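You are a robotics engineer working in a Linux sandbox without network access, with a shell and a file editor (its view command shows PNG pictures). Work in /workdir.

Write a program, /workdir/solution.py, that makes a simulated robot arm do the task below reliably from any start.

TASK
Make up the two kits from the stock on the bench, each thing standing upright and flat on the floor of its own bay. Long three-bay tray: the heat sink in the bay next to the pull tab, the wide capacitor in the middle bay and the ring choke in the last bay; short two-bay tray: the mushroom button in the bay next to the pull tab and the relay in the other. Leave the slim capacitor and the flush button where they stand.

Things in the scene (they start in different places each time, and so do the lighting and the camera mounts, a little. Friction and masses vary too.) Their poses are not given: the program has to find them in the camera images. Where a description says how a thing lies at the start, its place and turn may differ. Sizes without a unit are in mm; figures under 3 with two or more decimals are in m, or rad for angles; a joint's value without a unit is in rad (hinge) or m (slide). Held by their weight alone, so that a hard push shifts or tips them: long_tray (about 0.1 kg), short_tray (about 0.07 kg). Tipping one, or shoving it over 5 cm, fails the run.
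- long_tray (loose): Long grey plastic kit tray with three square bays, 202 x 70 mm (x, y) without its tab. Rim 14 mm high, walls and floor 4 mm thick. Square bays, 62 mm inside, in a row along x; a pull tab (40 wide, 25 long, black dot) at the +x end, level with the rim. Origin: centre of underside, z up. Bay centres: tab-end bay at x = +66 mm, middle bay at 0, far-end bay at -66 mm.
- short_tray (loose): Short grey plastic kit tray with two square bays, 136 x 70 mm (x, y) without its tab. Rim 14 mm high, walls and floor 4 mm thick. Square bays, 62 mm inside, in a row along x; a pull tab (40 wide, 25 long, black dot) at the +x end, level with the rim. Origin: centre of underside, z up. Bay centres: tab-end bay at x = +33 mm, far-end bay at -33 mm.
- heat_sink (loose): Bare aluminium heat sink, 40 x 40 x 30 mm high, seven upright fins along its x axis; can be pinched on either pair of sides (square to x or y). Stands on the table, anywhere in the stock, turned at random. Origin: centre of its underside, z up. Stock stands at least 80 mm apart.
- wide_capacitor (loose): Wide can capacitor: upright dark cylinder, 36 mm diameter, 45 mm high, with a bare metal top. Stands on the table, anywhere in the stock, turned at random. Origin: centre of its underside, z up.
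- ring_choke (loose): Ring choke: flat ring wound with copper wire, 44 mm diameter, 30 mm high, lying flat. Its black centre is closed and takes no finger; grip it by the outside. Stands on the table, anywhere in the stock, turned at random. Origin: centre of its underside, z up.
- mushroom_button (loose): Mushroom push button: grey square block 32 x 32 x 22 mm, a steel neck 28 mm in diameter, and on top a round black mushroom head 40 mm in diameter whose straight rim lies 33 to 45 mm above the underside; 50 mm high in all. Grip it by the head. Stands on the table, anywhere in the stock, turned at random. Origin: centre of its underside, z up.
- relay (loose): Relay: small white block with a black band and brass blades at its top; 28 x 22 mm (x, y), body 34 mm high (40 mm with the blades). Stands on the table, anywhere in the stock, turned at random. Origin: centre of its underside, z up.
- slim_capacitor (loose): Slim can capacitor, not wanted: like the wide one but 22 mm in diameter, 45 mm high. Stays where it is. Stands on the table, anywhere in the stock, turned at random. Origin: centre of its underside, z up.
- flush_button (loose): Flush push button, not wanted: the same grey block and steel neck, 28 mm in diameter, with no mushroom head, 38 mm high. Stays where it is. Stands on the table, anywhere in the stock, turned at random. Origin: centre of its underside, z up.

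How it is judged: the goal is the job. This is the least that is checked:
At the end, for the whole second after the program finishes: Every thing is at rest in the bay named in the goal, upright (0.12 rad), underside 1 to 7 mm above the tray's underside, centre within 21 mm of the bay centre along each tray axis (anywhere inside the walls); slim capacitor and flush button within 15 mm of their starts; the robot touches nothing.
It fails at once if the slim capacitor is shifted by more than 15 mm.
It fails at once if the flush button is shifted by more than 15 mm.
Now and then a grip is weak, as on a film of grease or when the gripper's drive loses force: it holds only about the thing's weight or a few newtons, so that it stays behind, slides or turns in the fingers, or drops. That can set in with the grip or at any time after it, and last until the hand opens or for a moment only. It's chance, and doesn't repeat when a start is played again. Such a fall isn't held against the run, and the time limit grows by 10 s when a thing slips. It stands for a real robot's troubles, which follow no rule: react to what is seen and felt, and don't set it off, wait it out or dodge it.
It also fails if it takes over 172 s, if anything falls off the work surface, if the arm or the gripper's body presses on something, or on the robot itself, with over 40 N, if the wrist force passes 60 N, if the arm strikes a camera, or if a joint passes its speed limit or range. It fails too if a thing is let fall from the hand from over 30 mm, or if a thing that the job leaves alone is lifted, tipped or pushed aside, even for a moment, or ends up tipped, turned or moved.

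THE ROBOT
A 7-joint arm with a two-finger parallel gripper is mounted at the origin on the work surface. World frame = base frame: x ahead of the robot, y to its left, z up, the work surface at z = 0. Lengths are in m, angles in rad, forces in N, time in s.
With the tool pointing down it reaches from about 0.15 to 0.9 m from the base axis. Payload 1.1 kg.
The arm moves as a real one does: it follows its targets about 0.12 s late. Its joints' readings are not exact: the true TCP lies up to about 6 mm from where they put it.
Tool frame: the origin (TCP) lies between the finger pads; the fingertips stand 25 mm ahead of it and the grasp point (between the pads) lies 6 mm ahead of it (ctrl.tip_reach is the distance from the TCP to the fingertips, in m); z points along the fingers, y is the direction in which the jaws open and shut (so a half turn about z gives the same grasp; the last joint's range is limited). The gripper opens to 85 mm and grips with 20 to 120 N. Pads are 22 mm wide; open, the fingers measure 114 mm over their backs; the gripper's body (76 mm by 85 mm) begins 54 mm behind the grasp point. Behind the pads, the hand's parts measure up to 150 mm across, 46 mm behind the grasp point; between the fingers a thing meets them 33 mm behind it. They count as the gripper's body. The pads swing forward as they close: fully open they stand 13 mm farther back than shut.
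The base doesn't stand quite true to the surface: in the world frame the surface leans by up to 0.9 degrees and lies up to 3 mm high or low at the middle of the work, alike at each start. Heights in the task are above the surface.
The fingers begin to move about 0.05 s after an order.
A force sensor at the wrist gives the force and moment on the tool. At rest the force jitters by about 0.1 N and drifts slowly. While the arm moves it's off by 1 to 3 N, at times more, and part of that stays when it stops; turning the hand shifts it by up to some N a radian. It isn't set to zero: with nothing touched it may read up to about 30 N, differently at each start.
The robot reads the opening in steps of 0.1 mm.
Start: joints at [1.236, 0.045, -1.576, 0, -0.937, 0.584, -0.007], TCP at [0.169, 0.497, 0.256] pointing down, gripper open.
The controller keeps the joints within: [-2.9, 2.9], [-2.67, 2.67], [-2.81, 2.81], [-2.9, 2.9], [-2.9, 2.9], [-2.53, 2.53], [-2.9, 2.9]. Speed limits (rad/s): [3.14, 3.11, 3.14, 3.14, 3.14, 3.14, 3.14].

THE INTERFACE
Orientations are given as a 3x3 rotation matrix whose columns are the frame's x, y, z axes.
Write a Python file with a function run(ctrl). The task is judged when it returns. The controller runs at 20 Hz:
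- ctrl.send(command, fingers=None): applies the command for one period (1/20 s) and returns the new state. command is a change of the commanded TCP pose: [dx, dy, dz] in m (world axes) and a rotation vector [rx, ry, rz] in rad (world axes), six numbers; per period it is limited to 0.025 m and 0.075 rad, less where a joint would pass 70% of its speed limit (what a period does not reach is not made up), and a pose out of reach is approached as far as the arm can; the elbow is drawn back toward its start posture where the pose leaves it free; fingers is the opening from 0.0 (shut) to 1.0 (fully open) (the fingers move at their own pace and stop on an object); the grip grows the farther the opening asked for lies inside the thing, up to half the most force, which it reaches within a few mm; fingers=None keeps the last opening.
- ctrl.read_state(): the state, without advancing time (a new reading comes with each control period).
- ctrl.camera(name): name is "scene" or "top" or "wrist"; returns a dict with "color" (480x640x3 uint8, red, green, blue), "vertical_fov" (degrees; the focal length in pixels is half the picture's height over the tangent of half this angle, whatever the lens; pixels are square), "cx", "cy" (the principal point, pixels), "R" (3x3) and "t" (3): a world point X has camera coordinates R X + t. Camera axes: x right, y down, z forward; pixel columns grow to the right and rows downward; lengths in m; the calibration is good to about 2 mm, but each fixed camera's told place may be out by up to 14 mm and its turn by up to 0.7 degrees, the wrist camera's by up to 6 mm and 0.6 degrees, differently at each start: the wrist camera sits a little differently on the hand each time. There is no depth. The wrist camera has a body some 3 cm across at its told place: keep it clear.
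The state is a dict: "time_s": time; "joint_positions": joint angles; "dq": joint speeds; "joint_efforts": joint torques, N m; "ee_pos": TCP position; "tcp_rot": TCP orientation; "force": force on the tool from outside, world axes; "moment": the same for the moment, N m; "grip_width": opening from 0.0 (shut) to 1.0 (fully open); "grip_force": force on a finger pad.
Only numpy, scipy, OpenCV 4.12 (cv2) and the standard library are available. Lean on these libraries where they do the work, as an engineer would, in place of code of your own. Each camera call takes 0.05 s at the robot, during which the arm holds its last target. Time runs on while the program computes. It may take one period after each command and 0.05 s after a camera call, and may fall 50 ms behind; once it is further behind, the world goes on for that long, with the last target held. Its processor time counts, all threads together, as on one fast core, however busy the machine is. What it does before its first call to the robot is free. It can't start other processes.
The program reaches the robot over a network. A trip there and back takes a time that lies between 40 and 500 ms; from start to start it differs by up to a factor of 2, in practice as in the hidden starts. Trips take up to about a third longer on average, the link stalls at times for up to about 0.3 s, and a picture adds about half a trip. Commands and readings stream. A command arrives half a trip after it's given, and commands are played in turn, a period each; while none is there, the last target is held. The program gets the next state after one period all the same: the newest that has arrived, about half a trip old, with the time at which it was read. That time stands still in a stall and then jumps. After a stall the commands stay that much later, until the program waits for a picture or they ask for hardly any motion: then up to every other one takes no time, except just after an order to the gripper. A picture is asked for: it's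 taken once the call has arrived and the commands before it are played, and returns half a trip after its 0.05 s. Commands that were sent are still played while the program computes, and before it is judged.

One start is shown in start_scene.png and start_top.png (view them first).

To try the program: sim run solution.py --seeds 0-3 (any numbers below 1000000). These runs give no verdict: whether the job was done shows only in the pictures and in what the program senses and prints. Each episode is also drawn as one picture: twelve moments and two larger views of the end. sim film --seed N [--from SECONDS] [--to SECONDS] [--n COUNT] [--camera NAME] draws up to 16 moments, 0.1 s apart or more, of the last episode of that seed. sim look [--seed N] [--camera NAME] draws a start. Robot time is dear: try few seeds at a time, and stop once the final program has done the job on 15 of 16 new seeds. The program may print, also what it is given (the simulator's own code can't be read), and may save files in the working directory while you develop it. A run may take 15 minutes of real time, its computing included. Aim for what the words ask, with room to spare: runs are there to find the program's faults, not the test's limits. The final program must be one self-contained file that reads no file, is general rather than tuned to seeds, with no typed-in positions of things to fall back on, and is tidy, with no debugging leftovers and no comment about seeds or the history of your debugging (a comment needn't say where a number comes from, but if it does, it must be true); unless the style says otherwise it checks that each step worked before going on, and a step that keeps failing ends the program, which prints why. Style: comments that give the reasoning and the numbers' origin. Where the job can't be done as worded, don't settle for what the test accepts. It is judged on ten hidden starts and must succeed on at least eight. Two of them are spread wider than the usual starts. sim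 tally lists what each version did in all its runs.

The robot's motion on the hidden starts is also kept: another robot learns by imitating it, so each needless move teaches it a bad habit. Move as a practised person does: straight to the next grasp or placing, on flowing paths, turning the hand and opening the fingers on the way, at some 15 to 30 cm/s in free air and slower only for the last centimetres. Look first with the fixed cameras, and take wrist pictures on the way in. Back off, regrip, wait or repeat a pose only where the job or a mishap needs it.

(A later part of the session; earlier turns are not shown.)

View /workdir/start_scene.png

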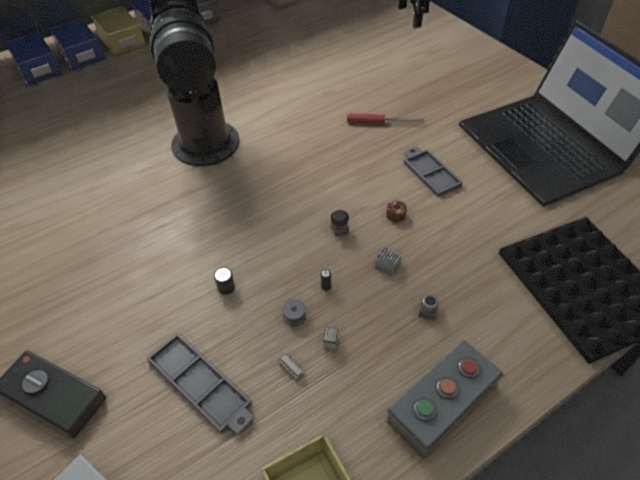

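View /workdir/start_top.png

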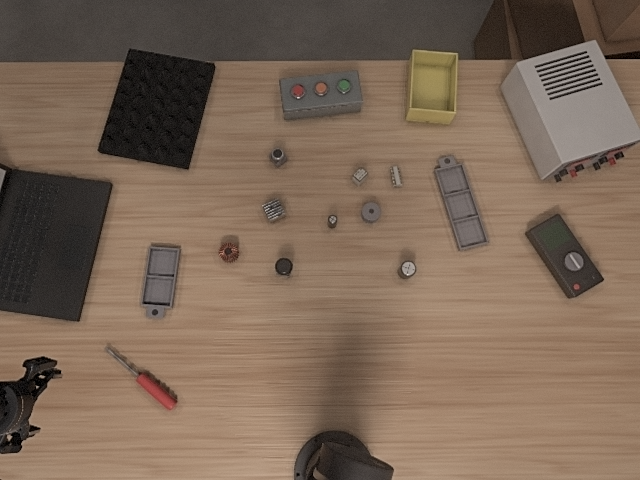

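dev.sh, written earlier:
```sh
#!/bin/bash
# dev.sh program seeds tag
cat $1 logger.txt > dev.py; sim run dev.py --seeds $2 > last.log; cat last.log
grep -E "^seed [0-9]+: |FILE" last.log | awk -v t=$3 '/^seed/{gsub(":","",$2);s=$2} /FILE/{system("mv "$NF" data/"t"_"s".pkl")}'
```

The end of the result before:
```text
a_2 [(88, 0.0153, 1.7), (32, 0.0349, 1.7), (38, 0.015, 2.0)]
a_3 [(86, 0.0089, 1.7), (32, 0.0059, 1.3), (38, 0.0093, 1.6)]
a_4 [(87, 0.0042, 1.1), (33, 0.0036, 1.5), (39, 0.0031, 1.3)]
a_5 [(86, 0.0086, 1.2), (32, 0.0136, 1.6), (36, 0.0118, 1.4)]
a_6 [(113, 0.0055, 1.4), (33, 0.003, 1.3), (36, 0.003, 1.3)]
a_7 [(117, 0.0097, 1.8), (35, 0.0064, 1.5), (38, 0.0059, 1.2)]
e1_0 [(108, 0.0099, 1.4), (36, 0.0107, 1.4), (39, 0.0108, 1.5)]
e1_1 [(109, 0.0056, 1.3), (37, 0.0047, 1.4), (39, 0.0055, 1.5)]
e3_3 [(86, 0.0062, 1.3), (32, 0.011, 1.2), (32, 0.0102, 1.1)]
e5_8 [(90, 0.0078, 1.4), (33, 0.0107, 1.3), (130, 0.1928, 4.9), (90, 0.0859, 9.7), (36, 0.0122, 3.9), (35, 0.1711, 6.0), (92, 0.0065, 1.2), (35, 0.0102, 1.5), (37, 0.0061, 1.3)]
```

```bash
cd /workdir; python3 - <<'E'
from sub import sub
sub('src/c_view.py',('''def peak_offsets''','''def is_streaked(view, centre):
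    """Whether a small level face has a grain, as the choke's underside has and its top has not.

    The ripple across the strongest direction is compared with that across the
    others: in practice pictures tops measured up to 2.0, undersides from 3.9.
    """
    ripples = []
    for angle in np.arange(0, np.pi, 0.07):
        profile = view.patch(centre, *(turn(angle)[:, :2] * [0.005, 0.0045]).T).mean(axis=1)
        ripples.append((profile - ndimage.gaussian_filter1d(profile, 2)).std())
    return bool(max(ripples) > 2.8 * np.median(ripples))


def peak_offsets'''))
sub('src/b_things.py',
("""    # The choke's outside is ragged, so it is found by its black centre, where the copper ends inward.
""",""),
("""colour=COPPER, marked=False,
                       outline=circle(0.0085) * [1, 1, -1, -1, 1]),""","""colour=COPPER, marked=False, outline=CORE),"""),
("# The fingertips stay","""# The choke's outside is ragged, so it is found by its black centre, where the copper ends inward.
CORE = circle(0.0085) * [1, 1, -1, -1, 1]

# The fingertips stay"""),
("colour=COPPER, handicap=0.06)],","""colour=COPPER, handicap=0.06),
        Kind((0.044, 0.044), 0.030, 0.029, grip=0.013, foot=0.022, colour=COPPER, marked=True, outline=CORE,
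             handicap=0.2)],"""),
("""on its side with its own axis along x or,
# as the second entries for the heat sink and the capacitor, upside down.  The
# mushroom button's origin is put in its head, where it is gripped.""","""on its side with its own axis along x or,
# where the size is that of the standing thing, upside down.  The mushroom
# button's origin is put in its head, where it is gripped."""),
("thin dark lines: fins, blades, a scored cross","fine lines: fins, blades, a cross, a grain"))
sub('src/f_task.py',
("""                marked = is_marked(view.patch(match.centre, *axes.T))
""","""                marked = (is_streaked(view, match.centre) if kind.outline is CORE
                          else is_marked(view.patch(match.centre, *axes.T)))
"""),
("""        thing.xy, thing.yaw, thing.kind, thing.base = match""","""        if kind.period == np.pi:  # The outline cannot tell the ends apart, so keep what is known.
            match.yaw = thing.yaw + wrap(match.yaw - thing.yaw, np.pi)
        thing.xy, thing.yaw, thing.kind, thing.base = match"""),
("""    # The mushroom button's outline has told its direction; the choke's two faces look alike.
""","""    # The mushroom button's outline has told its direction.  For the choke it is
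    # a guess, which the next look corrects if it leaves the choke upside down.
"""),
("""        thing.kind = KINDS[thing.name]
        thing.yaw = yaw + (np.pi / 2 if width == thing.kind.size[0] else 0)
""","""        if kind.size == KINDS[thing.name].size:  # It was upside down, and now lies on its side.
            thing.kind, thing.yaw = FALLEN[thing.name][0], yaw + (end < 0) * np.pi
        else:
            thing.kind, thing.yaw = KINDS[thing.name], yaw + (width == 0.028) * np.pi / 2
"""),
("""            thing.kind, thing.yaw = KINDS[thing.name], yaw + (width == 0.028) * np.pi / 2
""","""            thing.kind = KINDS[thing.name]
            thing.yaw = yaw + (width != thing.kind.size[1]) * np.pi / 2
"""),
('"""Stand a gripped, lying thing up at a free spot.','"""Give a gripped, fallen thing a quarter turn toward upright at a free spot.'),
("TRIES = 6","TRIES = 8  # for each thing; a look after a slip and a quarter turn count as one each"),
)
E
python3 build.py; python3 t13.py | grep choke; python3 t11.py | grep choke; (cat solution.py drop.txt; echo 'DROPS={"wide capacitor":.35,"mushroom button":.85,"ring choke":.5}') > exp5.py; ./dev.sh exp5.py 9-11 e5 | grep -v -E " grip |shift| tray "
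```

```text
   162.5 find ring choke [ 1.8 -2.8] [0.93, 0.68, 0.48] -0.0 0.0
   162.5 find ring choke [-32.2 -31.8] [0.64, 0.62, 0.79] -0.0 0.0
   162.5 find ring choke [-19.5  -8.1] [0.61, 0.65, 0.76] -0.0 0.0
   162.5 find ring choke [ 1.2 -6.7] [0.67, 0.72, 0.82] -0.0 0.0
   162.5 find ring choke [ 4.6 -3.4] [0.61, 0.66, 0.76] -0.0 0.0
   162.5 find ring choke [-0.8  0.3] [0.94, 0.63, 0.49] -0.0 0.0
e3_3 16   54.4 find ring choke [-1.   2.3] [0.46, 0.66, 0.61] 0.2 0.0
2 bench   43.3 find ring choke [ 3.5 -3.7] [0.94, 0.73, 0.49] -0.0 0.0
3 bench   36.3 find ring choke [ 2.8 -0.6] [0.92, 0.69, 0.47] 0.0 0.0
5 bench   40.9 find ring choke [ 6.5 -2.5] [0.93, 0.68, 0.48] -0.0 0.0
6 bench   40.2 find ring choke [ 4.5 -3.2] [0.92, 0.65, 0.47] -0.0 0.0
7 bench   36.5 find ring choke [ 5.  -3.8] [0.89, 0.55, 0.44] -0.0 0.0
seed 9: ran (88.1 s, 0.25 s of it while the program computed)
  peaks (forces smoothed over 0.04 s; joint_speed as a share of its limit): {'wrist_N': 32.84, 'joint_speed': 0.67}
  printed:
       3.7 find wide capacitor [-13.6  -6.1] [0.77] 0.0 0.0
    DROP wide capacitor 6.1 0.047
    wide capacitor: it slipped from the fingers
       8.5 find wide capacitor [61.1 63.4] [0.28, 0.81, 0.41] 0.09 0.0
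       9.8 find wide capacitor [-3.   0.9] [0.21, 0.59, 0.34] 0.1 0.0
    wide capacitor: it has fallen over, turning it up
       24.0 find wide capacitor [ 1.8 -2.8] [0.87, 0.5, 0.4] 0.0 0.0
       32.0 find mushroom button [-1.5 -2.6] [0.65] -0.0 0.0
    DROP mushroom button 35.3 0.058
    mushroom button: it slipped from the fingers
       37.2 find mushroom button [32.6  8.1] [0.4, 0.6] 0.79 0.0
       38.7 find mushroom button [-1. -1.] [0.48, 0.54] 0.79 0.0
    mushroom button: it has fallen over, turning it up
       51.4 find mushroom button [-1.8 -4.8] [0.63, 0.39] 0.0 0.0
       59.3 find relay [ 0.7 -2.1] [0.69] 1.05 0.0
       65.9 find heat sink [-3.2 -1.8] [0.8] 1.0 0.0
       73.8 find ring choke [-0.2 -1. ] [0.84] 0.0 0.0
    DROP ring choke 76.4 0.06
    ring choke: it slipped from the fingers
       78.8 find ring choke [-7.6 85.3] [0.83, 0.49, 0.38] -0.0 0.0
       80.1 find ring choke [-0.6  1.1] [0.8, 0.43, 0.35] -0.0 0.0
    Both kits are made up.
    FILE data/run_1799224007941336.pkl
seed 10: ran (79.64 s, 0.69 s of it while the program computed)
  peaks (forces smoothed over 0.04 s; joint_speed as a share of its limit): {'wrist_N': 25.05, 'joint_speed': 0.41}
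  printed:
       3.1 find heat sink [-1.7 -5.2] [0.69] 0.73 0.0
    heat sink: it has moved in the fingers
       9.8 find heat sink [8. 1.] [0.71, 0.7, 0.24] 0.05 0.004
       16.8 find wide capacitor [5.  1.5] [0.87] 0.0 0.0
    DROP wide capacitor 19.1 0.054
    wide capacitor: it slipped from the fingers
       21.1 find wide capacitor [-28.6  19.1] [1.01, 0.5, 0.54] 0.0 0.0
       22.0 find wide capacitor [ 0.4 -0.1] [0.96, 0.54, 0.49] 0.0 0.0
       30.1 find relay [7.7 1.4] [0.88] 2.93 0.0
       37.5 find mushroom button [ 1.6 -1.2] [0.82] 0.0 0.0
    DROP mushroom button 40.3 0.058
    mushroom button: it slipped from the fingers
       41.9 find mushroom button [-23.4 -46.7] [0.63, 0.57] -0.0 0.004
       42.8 find mushroom button [ 5.4 -1.9] [0.55, 0.48] 0.0 0.004
    mushroom button: no sound grip: 0 N at 32 mm
       47.1 find mushroom button [-12.1  -1.6] [0.6, 0.53] 0.0 0.004
       48.0 find mushroom button [4.4 0.4] [0.58, 0.45] -0.0 0.004
    mushroom button: no sound grip: 0 N at 32 mm
       52.2 find mushroom button [-8.1 -2.9] [0.59, 0.56] 0.0 0.004
       53.1 find mushroom button [11.3  0.6] [0.57, 0.46] 0.0 0.004
    mushroom button: no sound grip: 0 N at 32 mm
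       57.4 find mushroom button [-10.4  -0.8] [0.57, 0.55] 0.0 0.004
       58.3 find mushroom button [9.7 1.5] [0.6, 0.45] -0.0 0.004
    mushroom button: no sound grip: 0 N at 32 mm
       62.6 find mushroom button [-10.6  -0.8] [0.58, 0.56] 0.0 0.004
       63.5 find mushroom button [10.1  1.5] [0.59, 0.45] 0.0 0.004
    mushroom button: no sound grip: 0 N at 32 mm
       67.8 find mushroom button [-10.1  -1. ] [0.58, 0.56] 0.0 0.004
       68.7 find mushroom button [9.7 1.4] [0.6, 0.44] -0.0 0.004
    mushroom button: no sound grip: 0 N at 32 mm
       72.9 find mushroom button [-9.3 -1.7] [0.57, 0.56] 0.0 0.004
       73.9 find mushroom button [9.  1.7] [0.6, 0.45] 0.0 0.004
    mushroom button: no sound grip: 0 N at 32 mm
       78.1 find mushroom button [-9.3 -1.9] [0.58, 0.56] -0.0 0.004
    Stopped: the mushroom button is not in its bay after 8 tries.
    FILE data/run_1799223998825010.pkl
seed 11: ran (88.37 s, 0.73 s of it while the program computed)
  peaks (forces smoothed over 0.04 s; joint_speed as a share of its limit): {'wrist_N': 27.72, 'joint_speed': 0.44}
  printed:
       4.2 find ring choke [15.6 -5.6] [0.94] 0.0 0.0
    DROP ring choke 7.1 0.064
    ring choke: it slipped from the fingers
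       9.6 find ring choke [-21.9 -25.4] [0.91, 0.53, 0.46] 0.0 0.0
       10.7 find ring choke [ 0.6 -0.2] [0.94, 0.67, 0.49] -0.0 0.0
       18.8 find heat sink [-6.1  4.5] [0.86] 0.84 0.0
       25.4 find relay [-4.8  2.1] [0.9] 1.9 0.0
       34.5 find wide capacitor [-0.7  0.1] [0.93] 0.0 0.0
    DROP wide capacitor 36.8 0.047
    wide capacitor: it slipped from the fingers
       39.3 find wide capacitor [-40.3 -78.8] [0.27, 0.6, 0.4] 1.21 0.0
       41.5 find wide capacitor [-0.7  2.4] [0.36, 0.59, 0.49] 1.25 0.0
    wide capacitor: it has fallen over, turning it up
       55.2 find wide capacitor [ 0.2 -0.3] [1.04, 0.49, 0.57] 0.0 0.0
       64.2 find mushroom button [-5.2  5.8] [0.8] -0.0 0.0
    DROP mushroom button 68.3 0.06
    mushroom button: it slipped from the fingers
       70.3 find mushroom button [11.9 -3.3] [0.49, 0.62] 4.86 0.0
       72.5 find mushroom button [1.5 4.9] [0.42, 0.45] 4.88 0.0
    mushroom button: it is not standing where it was seen
       73.6 find mushroom button [-0.4  3.6] [0.52, 0.53] 4.84 0.0
       74.7 find mushroom button [1.8 0.4] [0.38, 0.45] 4.87 0.0
    mushroom button: it is not standing where it was seen
       75.8 find mushroom button [ 0.9 -0.1] [0.52, 0.54] 4.87 0.0
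       76.9 find mushroom button [-0.9  0.3] [0.37, 0.45] 4.81 0.0
    mushroom button: it is not standing where it was seen
       78.0 find mushroom button [-0.7 -0.1] [0.5, 0.53] 4.85 0.0
       79.1 find mushroom button [0.5 0.4] [0.39, 0.45] 4.84 0.0
    mushroom button: it is not standing where it was seen
       80.2 find mushroom button [-0.3  0.1] [0.53, 0.53] 4.83 0.0
       81.3 find mushroom button [1.1 0.5] [0.38, 0.45] 4.85 0.0
    mushroom button: it is not standing where it was seen
       82.4 find mushroom button [0.3 0.1] [0.53, 0.53] 4.84 0.0
       83.5 find mushroom button [1.1 0.5] [0.39, 0.44] 4.86 0.0
    mushroom button: it is not standing where it was seen
       84.6 find mushroom button [-0.2 -0.1] [0.52, 0.53] 4.84 0.0
       85.8 find mushroom button [1.6 0.6] [0.38, 0.44] 4.87 0.0
    mushroom button: it is not standing where it was seen
       86.8 find mushroom button [-46.6  52.3] [0.55, 0.54] 0.0 0.004
    Stopped: the mushroom button is not in its bay after 8 tries.
    FILE data/run_1799224009135435.pkl
seed 9 drawn, picture: /workdir/pics/film_37_9.png
seed 10 drawn, picture: /workdir/pics/film_37_10.png
seed 11 drawn, picture: /workdir/pics/film_37_11.png
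3 run
```

```bash
cd /workdir; python3 show2.py e5_10 2 17 a.png; python3 show2.py e5_10 38 48 b.png; python3 show2.py e5_11 66 75 c.png;  python3 show2.py e5_9 31 52 d.png; python3 -c "
import cv2,numpy as np
cv2.imwrite('m.png',np.vstack([cv2.imread(x+'.png') for x in 'abcd']))"; sed -n '/^seed 10:/,/16.8 find/p' last.log; python3 trace.py e5_10 4.4 9 3
```

View /workdir/m.png

```text
seed 10: ran (79.64 s, 0.69 s of it while the program computed)
  peaks (forces smoothed over 0.04 s; joint_speed as a share of its limit): {'wrist_N': 25.05, 'joint_speed': 0.41}
  printed:
       3.1 find heat sink [-1.7 -5.2] [0.69] 0.73 0.0
       4.5 grip 38.5 63.9
       shift -11 0.49 F 60.8
    heat sink: it has moved in the fingers
       6.2 tray [-0.9 -1.5 -1.2] -0.009 0.7
       8.7 released shift -4 0.64 dz -1.9
       9.8 find heat sink [8. 1.] [0.71, 0.7, 0.24] 0.05 0.004
       11.0 grip 38.4 64.6
       shift 0 0.78 F 62.2
       12.0 tray [ 0.3  0.2 -0.8] -0.001 0.74
       14.4 released shift -2 0.68 dz -1.6
       16.8 find wide capacitor [5.  1.5] [0.87] 0.0 0.0
4.55 [460.2 139.4  33.6] [460.8 139.9  34.7] [-1.1 11.  31.9] w 38.5 F 63.9 
4.65 [460.2 139.4  36.4] [460.8 140.   34.7] [-1.1 10.9 32. ] w 38.5 F 63.9 
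4.80 [460.3 139.9  45.1] [460.8 139.9  34.7] [-1.1 11.  32. ] w 38.5 F 63.9 
4.95 [460.9 144.3  59.1] [460.4 139.8  36. ] [ 3.1 12.7  5.6] w 38.5 F 60.8 
5.10 [463.8 163.5  73.7] [458.1 139.2  44.9] [ 2.1 11.5  4.9] w 38.5 F 60.8 
5.25 [468.9 196.9  76.8] [461.5 147.4  62.6] [ 2.1 11.7  6.3] w 38.5 F 60.8 
5.40 [474.5 234.3  76.8] [466.9 170.7  77.2] [ 3.6 11.6  6.3] w 38.5 F 60.8 
5.55 [480.1 271.1  76.8] [470.9 204.9  80.4] [ 2.1 12.6  5.5] w 38.5 F 60.8 
5.70 [484.2 298.4  76.8] [476.2 242.2  80. ] [ 2.8 12.5  6.1] w 38.5 F 60.8 
5.85 [486.4 313.   76.8] [481.6 277.2  79.9] [ 3.4 12.5  5.9] w 38.5 F 60.8 
CAM wrist
6.22 [486.8 315.8  76.8] [487.1 314.7  79.5] [ 2.5 12.6  5.9] w 38.5 F 60.8 
6.32 [486.5 315.   74.1] [487.1 315.1  78.9] [ 2.9 12.4  5.8] w 38.5 F 60.8 
6.47 [486.  313.9  60.3] [487.  315.3  78. ] [ 2.5 12.6  6.3] w 38.5 F 60.8 
6.62 [485.9 313.8  50.7] [488.4 316.2  74.3] [ 2.9 12.8  7. ] w 38.5 F 60.8 
6.77 [485.9 313.8  44.8] [486.8 315.2  59.8] [ 2.4 12.3  5.8] w 38.5 F 60.8 
6.92 [485.9 313.8  43.9] [485.7 314.5  49.2] [ 3.  12.5  5.9] w 38.5 F 60.8 39.2
7.07 [485.9 313.8  43. ] [485.6 314.4  45.2] [ 2.8 12.5  5.8] w 39.3 F 24.8 39.2
7.22 [485.9 313.8  42.1] [486.  314.7  44.8] [ 2.9 12.4  5.9] w 39.3 F 24.8 39.2
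7.37 [485.9 313.8  41.2] [485.9 314.7  43.8] [ 2.7 12.5  6.1] w 39.3 F 24.8 39.2
7.52 [485.9 313.8  40.3] [485.8 314.6  42.7] [ 2.7 12.5  6.5] w 39.3 F 24.8 39.2
7.67 [485.9 313.8  39.4] [486.  314.3  41.7] [ 2.7 12.5  6.2] w 39.3 F 24.8 39.2
7.82 [485.9 313.8  38.5] [486.  314.2  40.8] [ 2.8 12.5  6.2] w 39.3 F 24.8 39.2
7.97 [485.9 313.8  37.6] [486.1 314.1  39.9] [ 2.7 12.3  6.2] w 39.3 F 24.8 39.2
8.12 [485.9 313.8  36.7] [486.1 314.1  39. ] [ 2.6 12.7  6.2] w 39.3 F 24.8 39.2
8.27 [485.9 313.8  36.1] [486.1 314.1  38.6] [ 1.9 12.3 13.2] w 39.3 F 25.5 
8.42 [485.9 313.8  36.1] [486.1 314.1  38.5] [ 0.3 11.6 20.4] w 39.3 F 26.2 56.0
CAM wrist
8.74 [485.9 313.8  36.1] [486.2 314.2  36.7] [ 2.6 12.4  7.2] w 56.0 F 0.0 
8.89 [485.9 313.8  42. ] [486.2 314.2  36.6] [ 2.6 12.5  7.3] w 56.0 F 0.0
```

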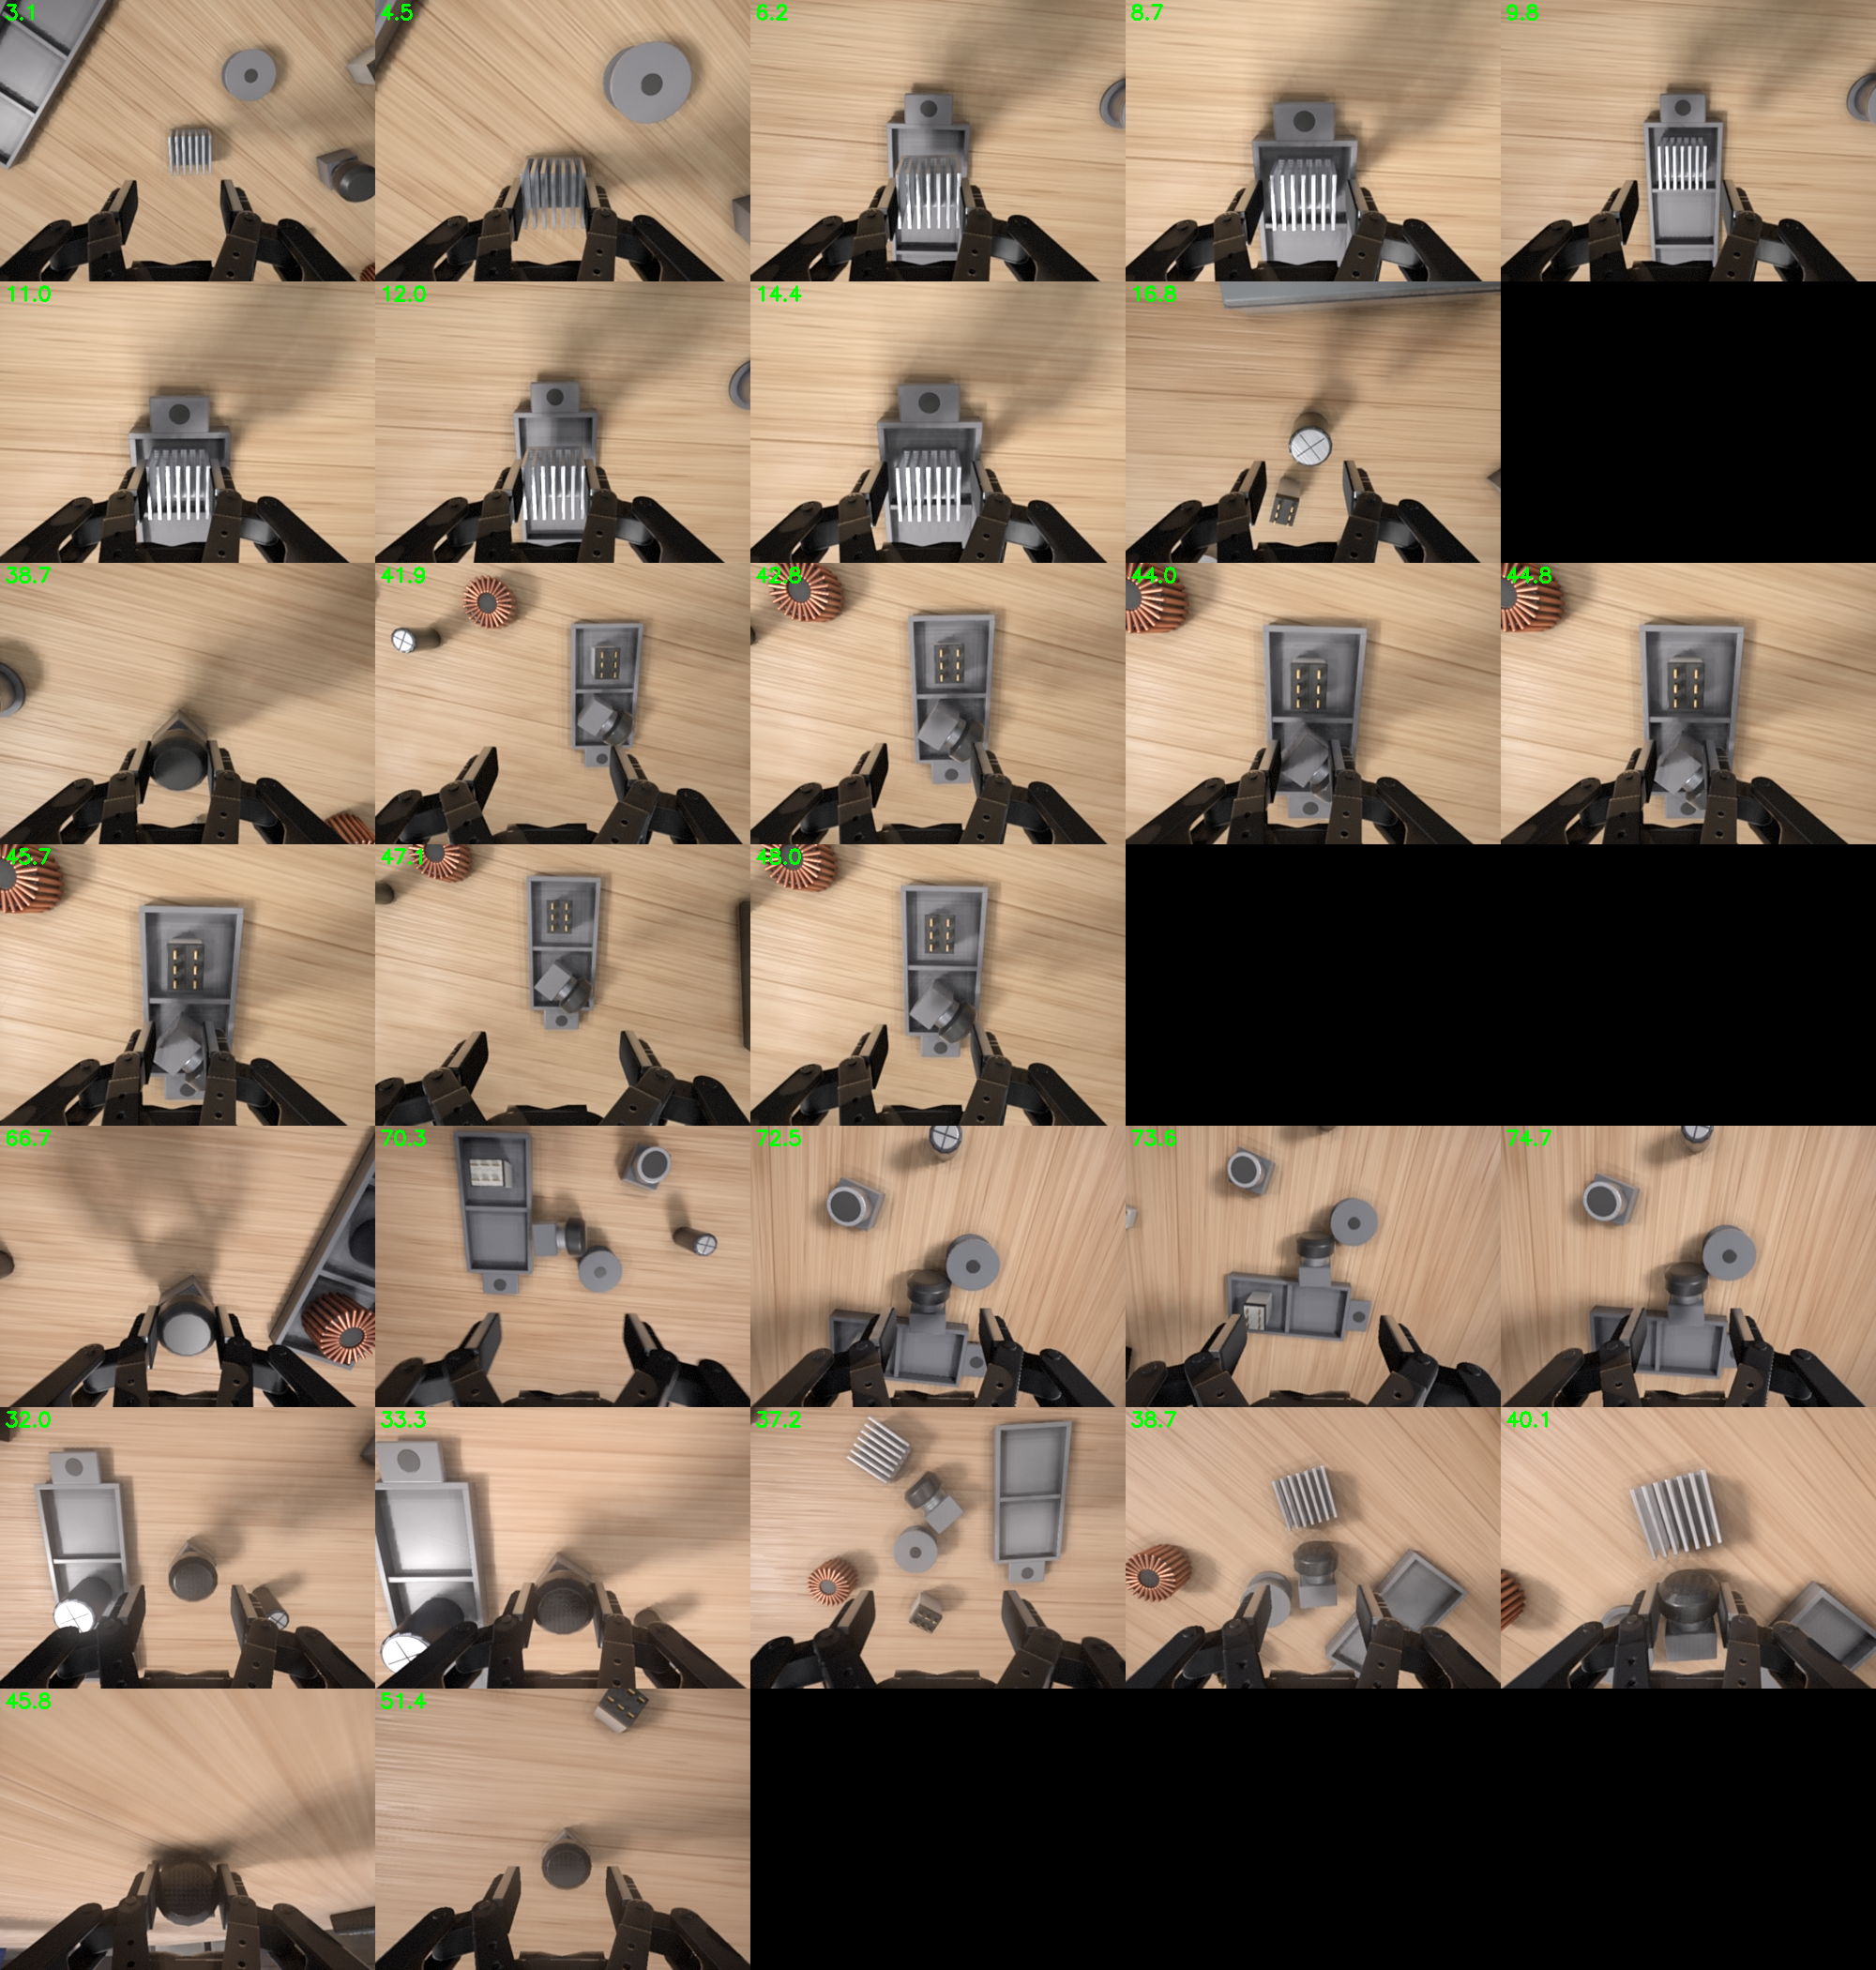

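```bash
cd /workdir; cat > t15.py <<'E'
from t11 import *
def at(n,ts):
    j,V=load(n);ev=pickle.load(open(f'data/{n}.pkl','rb'));T=np.array([ev[i+1][-1]['time_s'] for i,e in enumerate(ev) if e[0]=='cam' and e[1]=='wrist'][1:])
    out=[]
    for t in ts:
        v=V[np.abs(T-t).argmin()]
        for tr in j.trays.values(): v.erase(v.wooden,tr.corners())
        out.append(v)
    return out
LY=at('e4_4',[79.8,80.9])+at('e5_9',[37.2,38.7])+at('e5_10',[41.9,42.8,47.1,48])+at('e5_11',[70.3,72.5,73.6])
UP=at('e5_9',[32,51.4])+at('e5_8',[55.3,62.9])+at('e4_4',[91.8])+at('e1_0',[60])
def mk(outer_block,nk):
    o=[rectangle(0.017,0.039,x=0.0045),rectangle(0.022,0.033,x=-0.026,outer=outer_block)]
    if nk:
        n=rectangle(.011,.028,x=-.0095);o.append(n[n[:,3]!=0])
    return np.vstack(o)
def sc(v,o,z,col,yaws):
    c=v.tcp[:2]+v.tool[:2,0]*(v.tcp[2]>.12)*.02
    m=refine(v,o,search(v,o,np.r_[c,bench(c)+z],.07 if v.tcp[2]>.12 else .025,yaws,col),col,1e-4);return m
def une(v,m,o):
    R=turn(m.yaw)[:,:2];return v.patch(m.centre+R@o[:,:2].mean(0),*(R*np.ptp(o[:,:2],axis=0)*.3).T).std()
Y=np.arange(0,6.28,.1)
for nm,o,z,col,y in [('up',circle(.02),.045,GREY,[0]),('updark',circle(.02),.043,DARK,[0]),('cur',mk(1,0),.028,GREY,Y),('dark',mk(1,0),.028,DARK,Y),('dark0',mk(0,0),.028,DARK,Y),('darkn',mk(0,1),.028,DARK,Y),('mix',mk(0,0),.03,(.4,0,-.5),Y)]:
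    M=[sc(v,o,z,col,y) for v in LY+UP];print(nm,np.round([m.score for m in M],2),'\n   ',np.round([une(v,m,o) for v,m in zip(LY+UP,M)],2),'\n   ',np.round([m.yaw for m in M[:len(LY)]],1))
E
python3 t15.py
```

```text
up [0.46 0.47 0.66 0.45 0.61 0.56 0.6  0.58 0.72 0.52 0.83 0.64 0.63 0.86 0.67 0.83 0.62] 
    [0.37 0.41 0.16 0.2  0.16 0.15 0.16 0.16 0.09 0.26 0.19 0.11 0.13 0.1  0.13 0.17 0.3 ] 
    [-0. -0. -0.  0. -0.  0.  0.  0. -0.  0.  0.]
updark [0.45 0.48 0.43 0.59 0.63 0.54 0.54 0.48 0.47 0.64 0.55 0.91 0.93 0.92 0.76 0.91 0.47] 
    [0.38 0.41 0.25 0.18 0.29 0.28 0.22 0.23 0.33 0.24 0.28 0.11 0.13 0.1  0.12 0.14 0.31] 
    [-0. -0.  0.  0. -0. -0. -0. -0. -0. -0. -0.]
cur [0.65 0.62 0.59 0.54 0.47 0.47 0.54 0.47 0.63 0.47 0.54 0.38 0.41 0.4  0.48 0.42 0.51] 
    [0.36 0.4  0.24 0.21 0.36 0.18 0.36 0.33 0.35 0.29 0.33 0.35 0.39 0.11 0.25 0.34 0.35] 
    [1.7 1.7 0.8 0.8 5.9 0.2 4.2 5.8 4.9 4.9 4.8]
dark [0.48 0.4  0.53 0.51 0.53 0.56 0.51 0.51 0.5  0.44 0.44 0.36 0.4  0.44 0.53 0.44 0.53] 
    [0.35 0.38 0.23 0.27 0.27 0.29 0.22 0.25 0.34 0.28 0.25 0.13 0.14 0.15 0.25 0.29 0.37] 
    [1.7 4.8 3.9 3.9 1.8 3.5 0.1 3.4 4.9 3.5 4.9]
dark0 [0.62 0.57 0.59 0.53 0.54 0.53 0.59 0.6  0.59 0.44 0.54 0.35 0.36 0.4  0.51 0.44 0.56] 
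    [0.35 0.39 0.25 0.27 0.22 0.18 0.38 0.38 0.34 0.28 0.32 0.14 0.41 0.12 0.25 0.29 0.38] 
    [1.8 1.8 0.8 3.9 4.9 0.2 4.3 4.4 4.9 3.5 4.8]
darkn [0.6  0.54 0.57 0.49 0.5  0.5  0.54 0.56 0.57 0.45 0.53 0.36 0.39 0.44 0.5  0.43 0.52] 
    [0.35 0.39 0.25 0.27 0.22 0.18 0.38 0.38 0.34 0.25 0.32 0.14 0.38 0.17 0.25 0.29 0.38] 
    [1.8 1.8 0.8 3.9 4.9 0.2 4.3 4.4 4.9 4.9 4.8]
mix [0.58 0.56 0.57 0.48 0.56 0.52 0.51 0.49 0.58 0.44 0.54 0.36 0.38 0.38 0.52 0.41 0.55] 
    [0.35 0.39 0.25 0.27 0.22 0.18 0.22 0.21 0.33 0.28 0.32 0.14 0.38 0.13 0.25 0.29 0.38] 
    [1.8 1.8 0.8 3.9 4.9 0.2 0.2 0.2 4.9 4.8 4.8]
```

```bash
cd /workdir; python3 - <<'E'
from sub import sub
s=open('src/b_things.py').read()
i=s.index('# An outline is');j=s.index('# ----------------------------------------------------- the gripper')
s=s[:i]+'''# An outline is an array of rows (x, y, nx, ny, cue, z): points on a thing's
# edges, their outward normals, what sets the inside off from the outside, and
# their heights above the outline's plane.

ANY, GREY, COPPER, DARK = range(4)
CUE_WEIGHTS = np.float32([(0, 0, 0), (1, 0, 0), (0, 3, 0), (0, 0, -0.6)])  # on a View's three maps


def circle(radius, cue=GREY, count=40):
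    angles = np.linspace(0, 2 * np.pi, count, endpoint=False)
    normals = np.c_[np.cos(angles), np.sin(angles)]
    return np.c_[radius * normals, normals, np.full(count, cue), np.zeros(count)]


def rectangle(length, width, x=0.0, z=0.0, cue=GREY, pitch=0.003):
    rows = []
    for sign in (-1, 1):
        rows += [(x + u, sign * width / 2, 0, sign, cue, z)
                 for u in np.linspace(-0.44, 0.44, round(length / pitch)) * length]
        rows += [(x + sign * length / 2, u, sign, 0, cue, z)
                 for u in np.linspace(-0.44, 0.44, round(width / pitch)) * width]
    return np.array(rows)


def roller(length, diameter, x=0.0, cue=DARK):
    """A lying cylinder: its sides in the plane of its axis, its ends arching over it."""
    rows = rectangle(length, diameter, x, cue=cue)
    rows[:, 5] = np.sqrt((diameter / 2) ** 2 - rows[:, 1] ** 2)
    return rows


'''+s[j:]
i=s.index('# Weights on a View');j=s.index('@dataclass(eq=False)\nclass Kind')
s=s[:i]+s[j:]
i=s.index('KINDS = {');j=s.index('    "slim capacitor": Kind')
s=s[:i]+'''KINDS = {
    "heat sink": Kind((0.040, 0.040), 0.030, 0.030, np.pi / 2, grip=0.013, marked=True),
    "wide capacitor": Kind((0.036, 0.036), 0.045, 0.045, grip=0.018, marked=True),
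    "ring choke": Kind((0.044, 0.044), 0.030, 0.029, grip=0.013, marked=False, outline=CORE),
    "mushroom button": Kind((0.040, 0.040), 0.050, 0.043, grip=0.028, outline=circle(0.020, DARK)),
    "relay": Kind((0.028, 0.022), 0.040, 0.034, np.pi, grip=0.014, marked=True),
'''+s[j:]
i=s.index('    "wide capacitor": [\n        Kind');j=s.index('    "relay": [\n        Kind')
s=s[:i]+'''    "wide capacitor": [
        Kind((0.045, 0.036), 0.036, 0.018, np.pi, grip=0.011, foot=0.0225, handicap=0.03,
             outline=roller(0.045, 0.036)),
        Kind((0.036, 0.036), 0.045, 0.045, grip=0.018, foot=0.018, marked=False, handicap=0.12)],
    "ring choke": [
        Kind((0.030, 0.044), 0.044, 0.022, np.pi, grip=0.013, foot=0.015, handicap=0.06,
             outline=roller(0.030, 0.044, cue=COPPER)),
        Kind((0.044, 0.044), 0.030, 0.029, grip=0.013, foot=0.022, marked=True, handicap=0.2, outline=CORE)],
    "mushroom button": [
        Kind((0.050, 0.040), 0.040, 0.020, 2 * np.pi, grip=0.011, foot=0.037, handicap=-0.08,
             outline=np.vstack([roller(0.016, 0.040, x=0.004), rectangle(0.022, 0.032, x=-0.028, z=0.014)]))],
'''+s[j:]
open('src/b_things.py','w').write(s)
sub('src/b_things.py',("    colour: tuple = GREY  # what sets the face off from its surroundings\n",""),
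("CORE = circle(0.0085) * [1, 1, -1, -1, 1]","CORE = circle(0.0085, COPPER) * [1, 1, -1, -1, 1, 1]"),
("""    body[(body[:, 2] > 0) & (np.abs(body[:, 1]) < 0.022), 4] = -1
""","""    under_tab = (body[:, 2] > 0) & (np.abs(body[:, 1]) < 0.022)
"""),("body[body[:, 4] > 0]","body[~under_tab]"),("outer=0, pitch=0.008","cue=ANY, pitch=0.008"),
("# taken off its score, for an unlikely way of resting","# taken off its score, to even out the ways of resting"))
s=open('src/c_view.py').read()
i=s.index('def edge_strength');
s=s[:i]+'''def edge_strength(d_light, d_cue, cued):
    """Evidence, up to 1, for an edge from the outward changes of brightness and of the cue.

    Brightness may change either way; where there is a cue, it must end as well.
    """
    light = np.tanh(np.abs(d_light) / 0.2)
    return cued * 0.5 * (light + np.tanh(-d_cue / 0.15)) + (1 - cued) * 0.75 * light


@dataclass
class Match:
    centre: np.ndarray  # of the outline, in the world
    yaw: float
    score: float  # mean edge strength
    visible: float = 1.0  # share of the outline that the score is taken from


def search(view, outline, centre, reach, yaws, step=0.001):
    """Try an outline at every place within reach of centre and at every yaw."""
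    r = int(reach / step)
    half = r + int((np.hypot(*outline[:, :2].T) + 2 * outline[:, 5]).max() / step) + 3
    where = (centre[:2] - half * step, centre[2], (2 * half + 1,) * 2, step)
    d_x, d_y = np.gradient(2 * blur(view.plan(view.maps, *where), 0.7), axis=(0, 1))
    clear = cv2.erode(view.plan(view.clear, *where), disc(5))
    cued = {ANY: 0, GREY: view.plan(view.wooden, *where), COPPER: 1, DARK: 1}  # Grey does not show on grey.

    @cache
    def response(sector, cue):
        """Edge strength for one of 16 directions; hidden cells count a little, as unknown."""
        c, s = np.float32([np.cos(sector * np.pi / 8), np.sin(sector * np.pi / 8)])
        change = c * d_x + s * d_y
        return edge_strength(change[..., 2], change @ CUE_WEIGHTS[cue], cued[cue]) * clear + 0.25 * (1 - clear)

    best = Match(centre, 0.0, -np.inf)
    beyond = np.hypot(*np.mgrid[-r:r + 1, -r:r + 1]) > r
    for yaw in yaws:
        points, normals = placed(outline, yaw)
        # Points above the plane appear on it farther from the camera.
        points += outline[:, 5:] * ((centre[:2] + points - view.eye[:2])
                                    / (view.eye[2] - centre[2] - outline[:, 5:])).clip(-1.4, 1.4)
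        starts = np.rint(points / step).astype(int) + half - r
        sectors = np.rint(np.arctan2(normals[:, 1], normals[:, 0]) * 8 / np.pi).astype(int) % 16
        total = np.zeros((2 * r + 1,) * 2, np.float32)
        for (i, j), sector, cue in zip(starts, sectors, outline[:, 4].astype(int)):
            total += response(sector, cue)[i:i + 2 * r + 1, j:j + 2 * r + 1]
        total[beyond] = -np.inf
        i, j = np.unravel_index(total.argmax(), total.shape)
        if total[i, j] / len(outline) > best.score:
            best = Match(centre + [(i - r) * step, (j - r) * step, 0], yaw, total[i, j] / len(outline))
    return best


def refine(view, outline, match):
    """Fit a found outline's place and yaw to the picture's edges."""
    centre, yaw = match.centre.copy(), match.yaw
    maps, cues = blur(view.maps, 0.8), outline[:, 4].astype(int)
    for reach in (0.003, 0.002, 0.0015):
        points, normals = placed(outline, yaw)
        offsets = np.linspace(-reach, reach, 21)
        outward = np.c_[normals, np.zeros(len(normals))][:, None]
        probes = (centre + np.c_[points, outline[:, 5]])[:, None] + offsets[:, None] * outward
        change = (sample(maps, view.project(probes + 0.0006 * outward))
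                  - sample(maps, view.project(probes - 0.0006 * outward)))
        d_light, d_cue = change[..., 2], (change * CUE_WEIGHTS[cues, None]).sum(axis=2)
        pixels = view.project(probes[:, 10:11])
        cued = np.where(cues[:, None] == GREY, sample(view.wooden, pixels), cues[:, None] != ANY)
        # Unsaturated here, so that the peak marks the steepest part of the edge.
        found = peak_offsets(np.abs(d_light) - cued * d_cue, offsets)
        strength = edge_strength(d_light, d_cue, cued).max(axis=1)
        inside = np.all((pixels[:, 0] > 4) & (pixels[:, 0] < np.array(view.clear.shape[::-1]) - 5), axis=1)
        visible = inside & (sample(view.clear, pixels)[:, 0] > 0.99)
        if visible.sum() < 8:
            return Match(centre, yaw, 0.0, 0.0)
        J = np.c_[normals, points[:, 0] * normals[:, 1] - points[:, 1] * normals[:, 0]]
        dx = np.zeros(3)
        for _ in range(4):  # Reweighting drops points that caught another edge.
            w = visible * strength.clip(0.05) / np.hypot(1, (J @ dx - found) / 0.0006)
            # The three extra rows hold still whatever the edges leave free, such as a circle's yaw.
            dx = np.linalg.lstsq(np.r_[J * w[:, None], np.diag([0.03, 0.03, 0.002])],
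                                 np.r_[found * w, np.zeros(3)], rcond=None)[0]
        centre[:2] += dx[:2]
        yaw += dx[2]
    return Match(centre, yaw, strength[visible].mean(), visible.mean())

'''
open('src/c_view.py','w').write(s)
sub('src/c_view.py',("position and the height of the largest","position of the largest"),("(offsets[1] - offsets[0]), b","(offsets[1] - offsets[0])"),("found, _ = peak_offsets(dark","found = peak_offsets(dark"))
sub('src/a_head.py',("from itertools","from functools import cache\nfrom itertools"))
sub('src/d_survey.py',(", z_spread=1e-4",""))
sub('src/f_task.py',(", kind.colour, z_spread=1e-4",""),(", kind.colour",""),(", z_spread=0.001",""),
('''    Edges are compared since the shading changes from place to place.
''','''    Edges are compared since the shading changes from place to place, and a
    shift must fit clearly better than none: along fins, any shift fits fairly.
'''),
("""    return 45 - fit.argmax(), fit.max()""","""    still = fit[43:48].max()
    return (45 - fit.argmax(), fit.max()) if fit.max() > still + 0.15 else (0, still)"""),
("""        self.transfer(thing, hang, bay, yaw, look)
""","""        start = len(arm.forces)
        self.transfer(thing, hang, bay, yaw, look)
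"""),
("""        moved = abs(shift) > 2 or fit < 0.4
        if moved:
            print(f"{thing.name}: it has moved in the fingers")
""","""        moved = shift != 0 or fit < 0.25 or min(*arm.forces[start:], arm.state["grip_force"]) < FIRM
        if moved:
            print(f"{thing.name}: it may have moved in the fingers")
"""),
("fit < 0.35 or abs(shift) > 8","fit < 0.3 or abs(shift) > 8"),
("""            if arm.state["grip_force"] > FIRM:
                # Under full force the pads give, so the opening reads 1 to 3 mm less than the width.
                if -0.005 < arm.opening - width < 0.003:
                    self.eased = arm.opening + 0.0007  # about 20 N: the pads give 1 mm for 30 to 45 N
                    return view
                break
""","""            # Under full force the pads give, so the opening reads 1 to 3 mm less than the width.
            if not -0.005 < arm.opening - width < 0.003:
                thing.mistaken.append(thing.kind)
                break
            if arm.state["grip_force"] > FIRM:
                self.eased = arm.opening + 0.0007  # about 20 N: the pads give 1 mm for 30 to 45 N
                return view
"""),
("- kind.handicap","- kind.handicap - 0.1 * (kind in thing.mistaken)"),
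("""        if score < SEEN:
""","""        if score < SEEN - 0.1 * thing.disturbed:  # A fallen thing may lean on something, and fit less well.
"""),
)
sub('src/b_things.py',("so may lie or lean\n","so may lie or lean\n    mistaken: list = field(default_factory=list)  # ways of resting that a grip has not borne out\n"))
sub('src/a_head.py',("import dataclass","import dataclass, field"))
E
python3 build.py; cat > t16.py <<'E'
exec(open('t15.py').read().split('def mk')[0])
k=[KINDS['mushroom button']]+FALLEN['mushroom button']
for i,v in enumerate(LY+UP[:-1]):
    c=v.tcp[:2]+v.tool[:2,0]*(v.tcp[2]>.12)*.02
    M=[refine(v,q.outline,search(v,q.outline,np.r_[c,bench(c)+q.face],.07 if v.tcp[2]>.12 else .025,q.yaws)) for q in k]
    print('ly' if i<len(LY) else 'up',np.round([m.score for m in M],2),round(M[1].yaw,2),M[1].centre[:2]*1e3)
E
python3 t16.py; python3 t11.py | grep -E "capac|mush|^e3"; python3 t13.py
```

```text
ly [0.45 0.59] 1.74 [ 398.054 -144.679]
ly [0.48 0.59] 1.75 [ 398.185 -145.457]
ly [0.43 0.61] 0.75 [ 611.742 -160.631]
ly [0.59 0.58] 0.76 [ 611.502 -160.046]
ly [0.62 0.37] 4.97 [ 454.087 -297.449]
ly [0.54 0.54] 3.44 [ 389.736 -288.401]
ly [0.54 0.53] 1.84 [ 465.302 -263.36 ]
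ly [0.48 0.49] 5.87 [ 414.799 -296.432]
ly [0.47 0.58] 4.81 [463.155 156.013]
ly [0.64 0.52] 4.85 [464.545 158.999]
ly [0.55 0.6 ] 4.82 [462.716 159.252]
up [0.91 0.37] 5.81 [589.801 165.969]
up [0.93 0.39] 0.14 [ 373.624 -131.099]
up [0.92 0.42] 5.08 [705.086  49.836]
up [0.76 0.47] 0.06 [ 465.144 -229.804]
up [0.91 0.45] 0.08 [ 409.458 -141.291]
e3_3 3   54.4 find heat sink [ 0.1 -2.9] [0.68, 0.77, 0.21] 1.83 0.0
e3_3 9   54.4 find wide capacitor [-0.4  0.8] [0.27, 0.84, 0.4] 1.77 0.0
e3_3 16   54.4 find ring choke [3.3 3.9] [0.46, 0.68, 0.61] 0.18 0.0
e4_4 3   97.7 find wide capacitor [-16.2  44.7] [0.36, 0.75, 0.49] 1.13 0.0
e4_4 4   97.7 find wide capacitor [-0.6  5.7] [0.32, 0.73, 0.45] 1.14 0.0
e4_4 7   97.7 find wide capacitor [-2.2 -0.7] [0.63, 0.41, 0.76] 0.0 0.0
e4_4 25   97.7 find mushroom button [-22.7 -12.3] [0.45, 0.68] 1.74 0.0
e4_6 3   106.3 find wide capacitor [-18.8  43.5] [0.35, 0.47, 0.48] 0.0 0.0
e4_6 4   106.3 find wide capacitor [-5.1  6.2] [0.26, 0.86, 0.39] 1.29 0.0
e4_6 8   106.3 find wide capacitor [ 0.2 -0.2] [1.03, 0.58, 0.56] 0.0 0.0
2 bench   43.3 find mushroom button [-10.5  -6.5] [0.87, 0.51] 0.0 0.0
2 bench   43.3 find wide capacitor [3.8 2.9] [1.03, 0.45, 0.56] 0.0 0.0
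2 tray   43.3 find wide capacitor [-0.2 -3.3] [0.76, 0.61, 0.29] 0.0 0.004
3 bench   36.3 find mushroom button [-1.6 -2.9] [0.88, 0.52] -0.0 0.0
3 bench   36.3 find wide capacitor [1.6 0.5] [1.01, 0.58, 0.54] 0.0 0.0
3 tray   36.3 find wide capacitor [ 1.4 -2.1] [0.76, 0.58, 0.29] 0.0 0.004
5 bench   40.9 find wide capacitor [ 2.8 -5.5] [0.94, 0.6, 0.47] 0.0 0.0
5 bench   40.9 find mushroom button [ 1.  -4.7] [0.97, 0.53] 0.0 0.0
5 tray   40.9 find wide capacitor [-3.7  1.1] [0.81, 0.58, 0.34] -0.0 0.004
6 bench   40.2 find wide capacitor [-1.5  3.3] [0.98, 0.51, 0.51] 0.0 0.0
6 bench   40.2 find mushroom button [6.7 0.9] [0.95, 0.57] 0.0 0.0
7 bench   36.5 find mushroom button [-3.1  2. ] [0.88, 0.51] -0.0 0.0
7 bench   36.5 find wide capacitor [-8.  -5.5] [1.04, 0.49, 0.57] 0.0 0.0
   85.8 find wide capacitor [4.6 5.3] [0.57, 0.8, 0.7] 0.1 0.0
   162.5 find wide capacitor [ 48.5 -27.8] [0.35, 0.84, 0.48] 1.7 0.0
   162.5 find wide capacitor [-0.5 -5.1] [0.32, 0.81, 0.45] 1.69 0.0
   162.5 find ring choke [ 1.8 -2.8] [0.93, 0.64, 0.48] 0.0 0.0
   162.5 find ring choke [-32.2 -31.8] [0.64, 0.55, 0.79] -0.0 0.0
   162.5 find ring choke [-19.5  -8.1] [0.61, 0.61, 0.76] -0.0 0.0
   162.5 find ring choke [ 1.2 -6.7] [0.67, 0.58, 0.82] 0.0 0.0
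   162.5 find ring choke [ 4.6 -3.4] [0.61, 0.63, 0.76] -0.0 0.0
   162.5 find ring choke [-0.8  0.4] [0.94, 0.64, 0.49] 0.0 0.0
```

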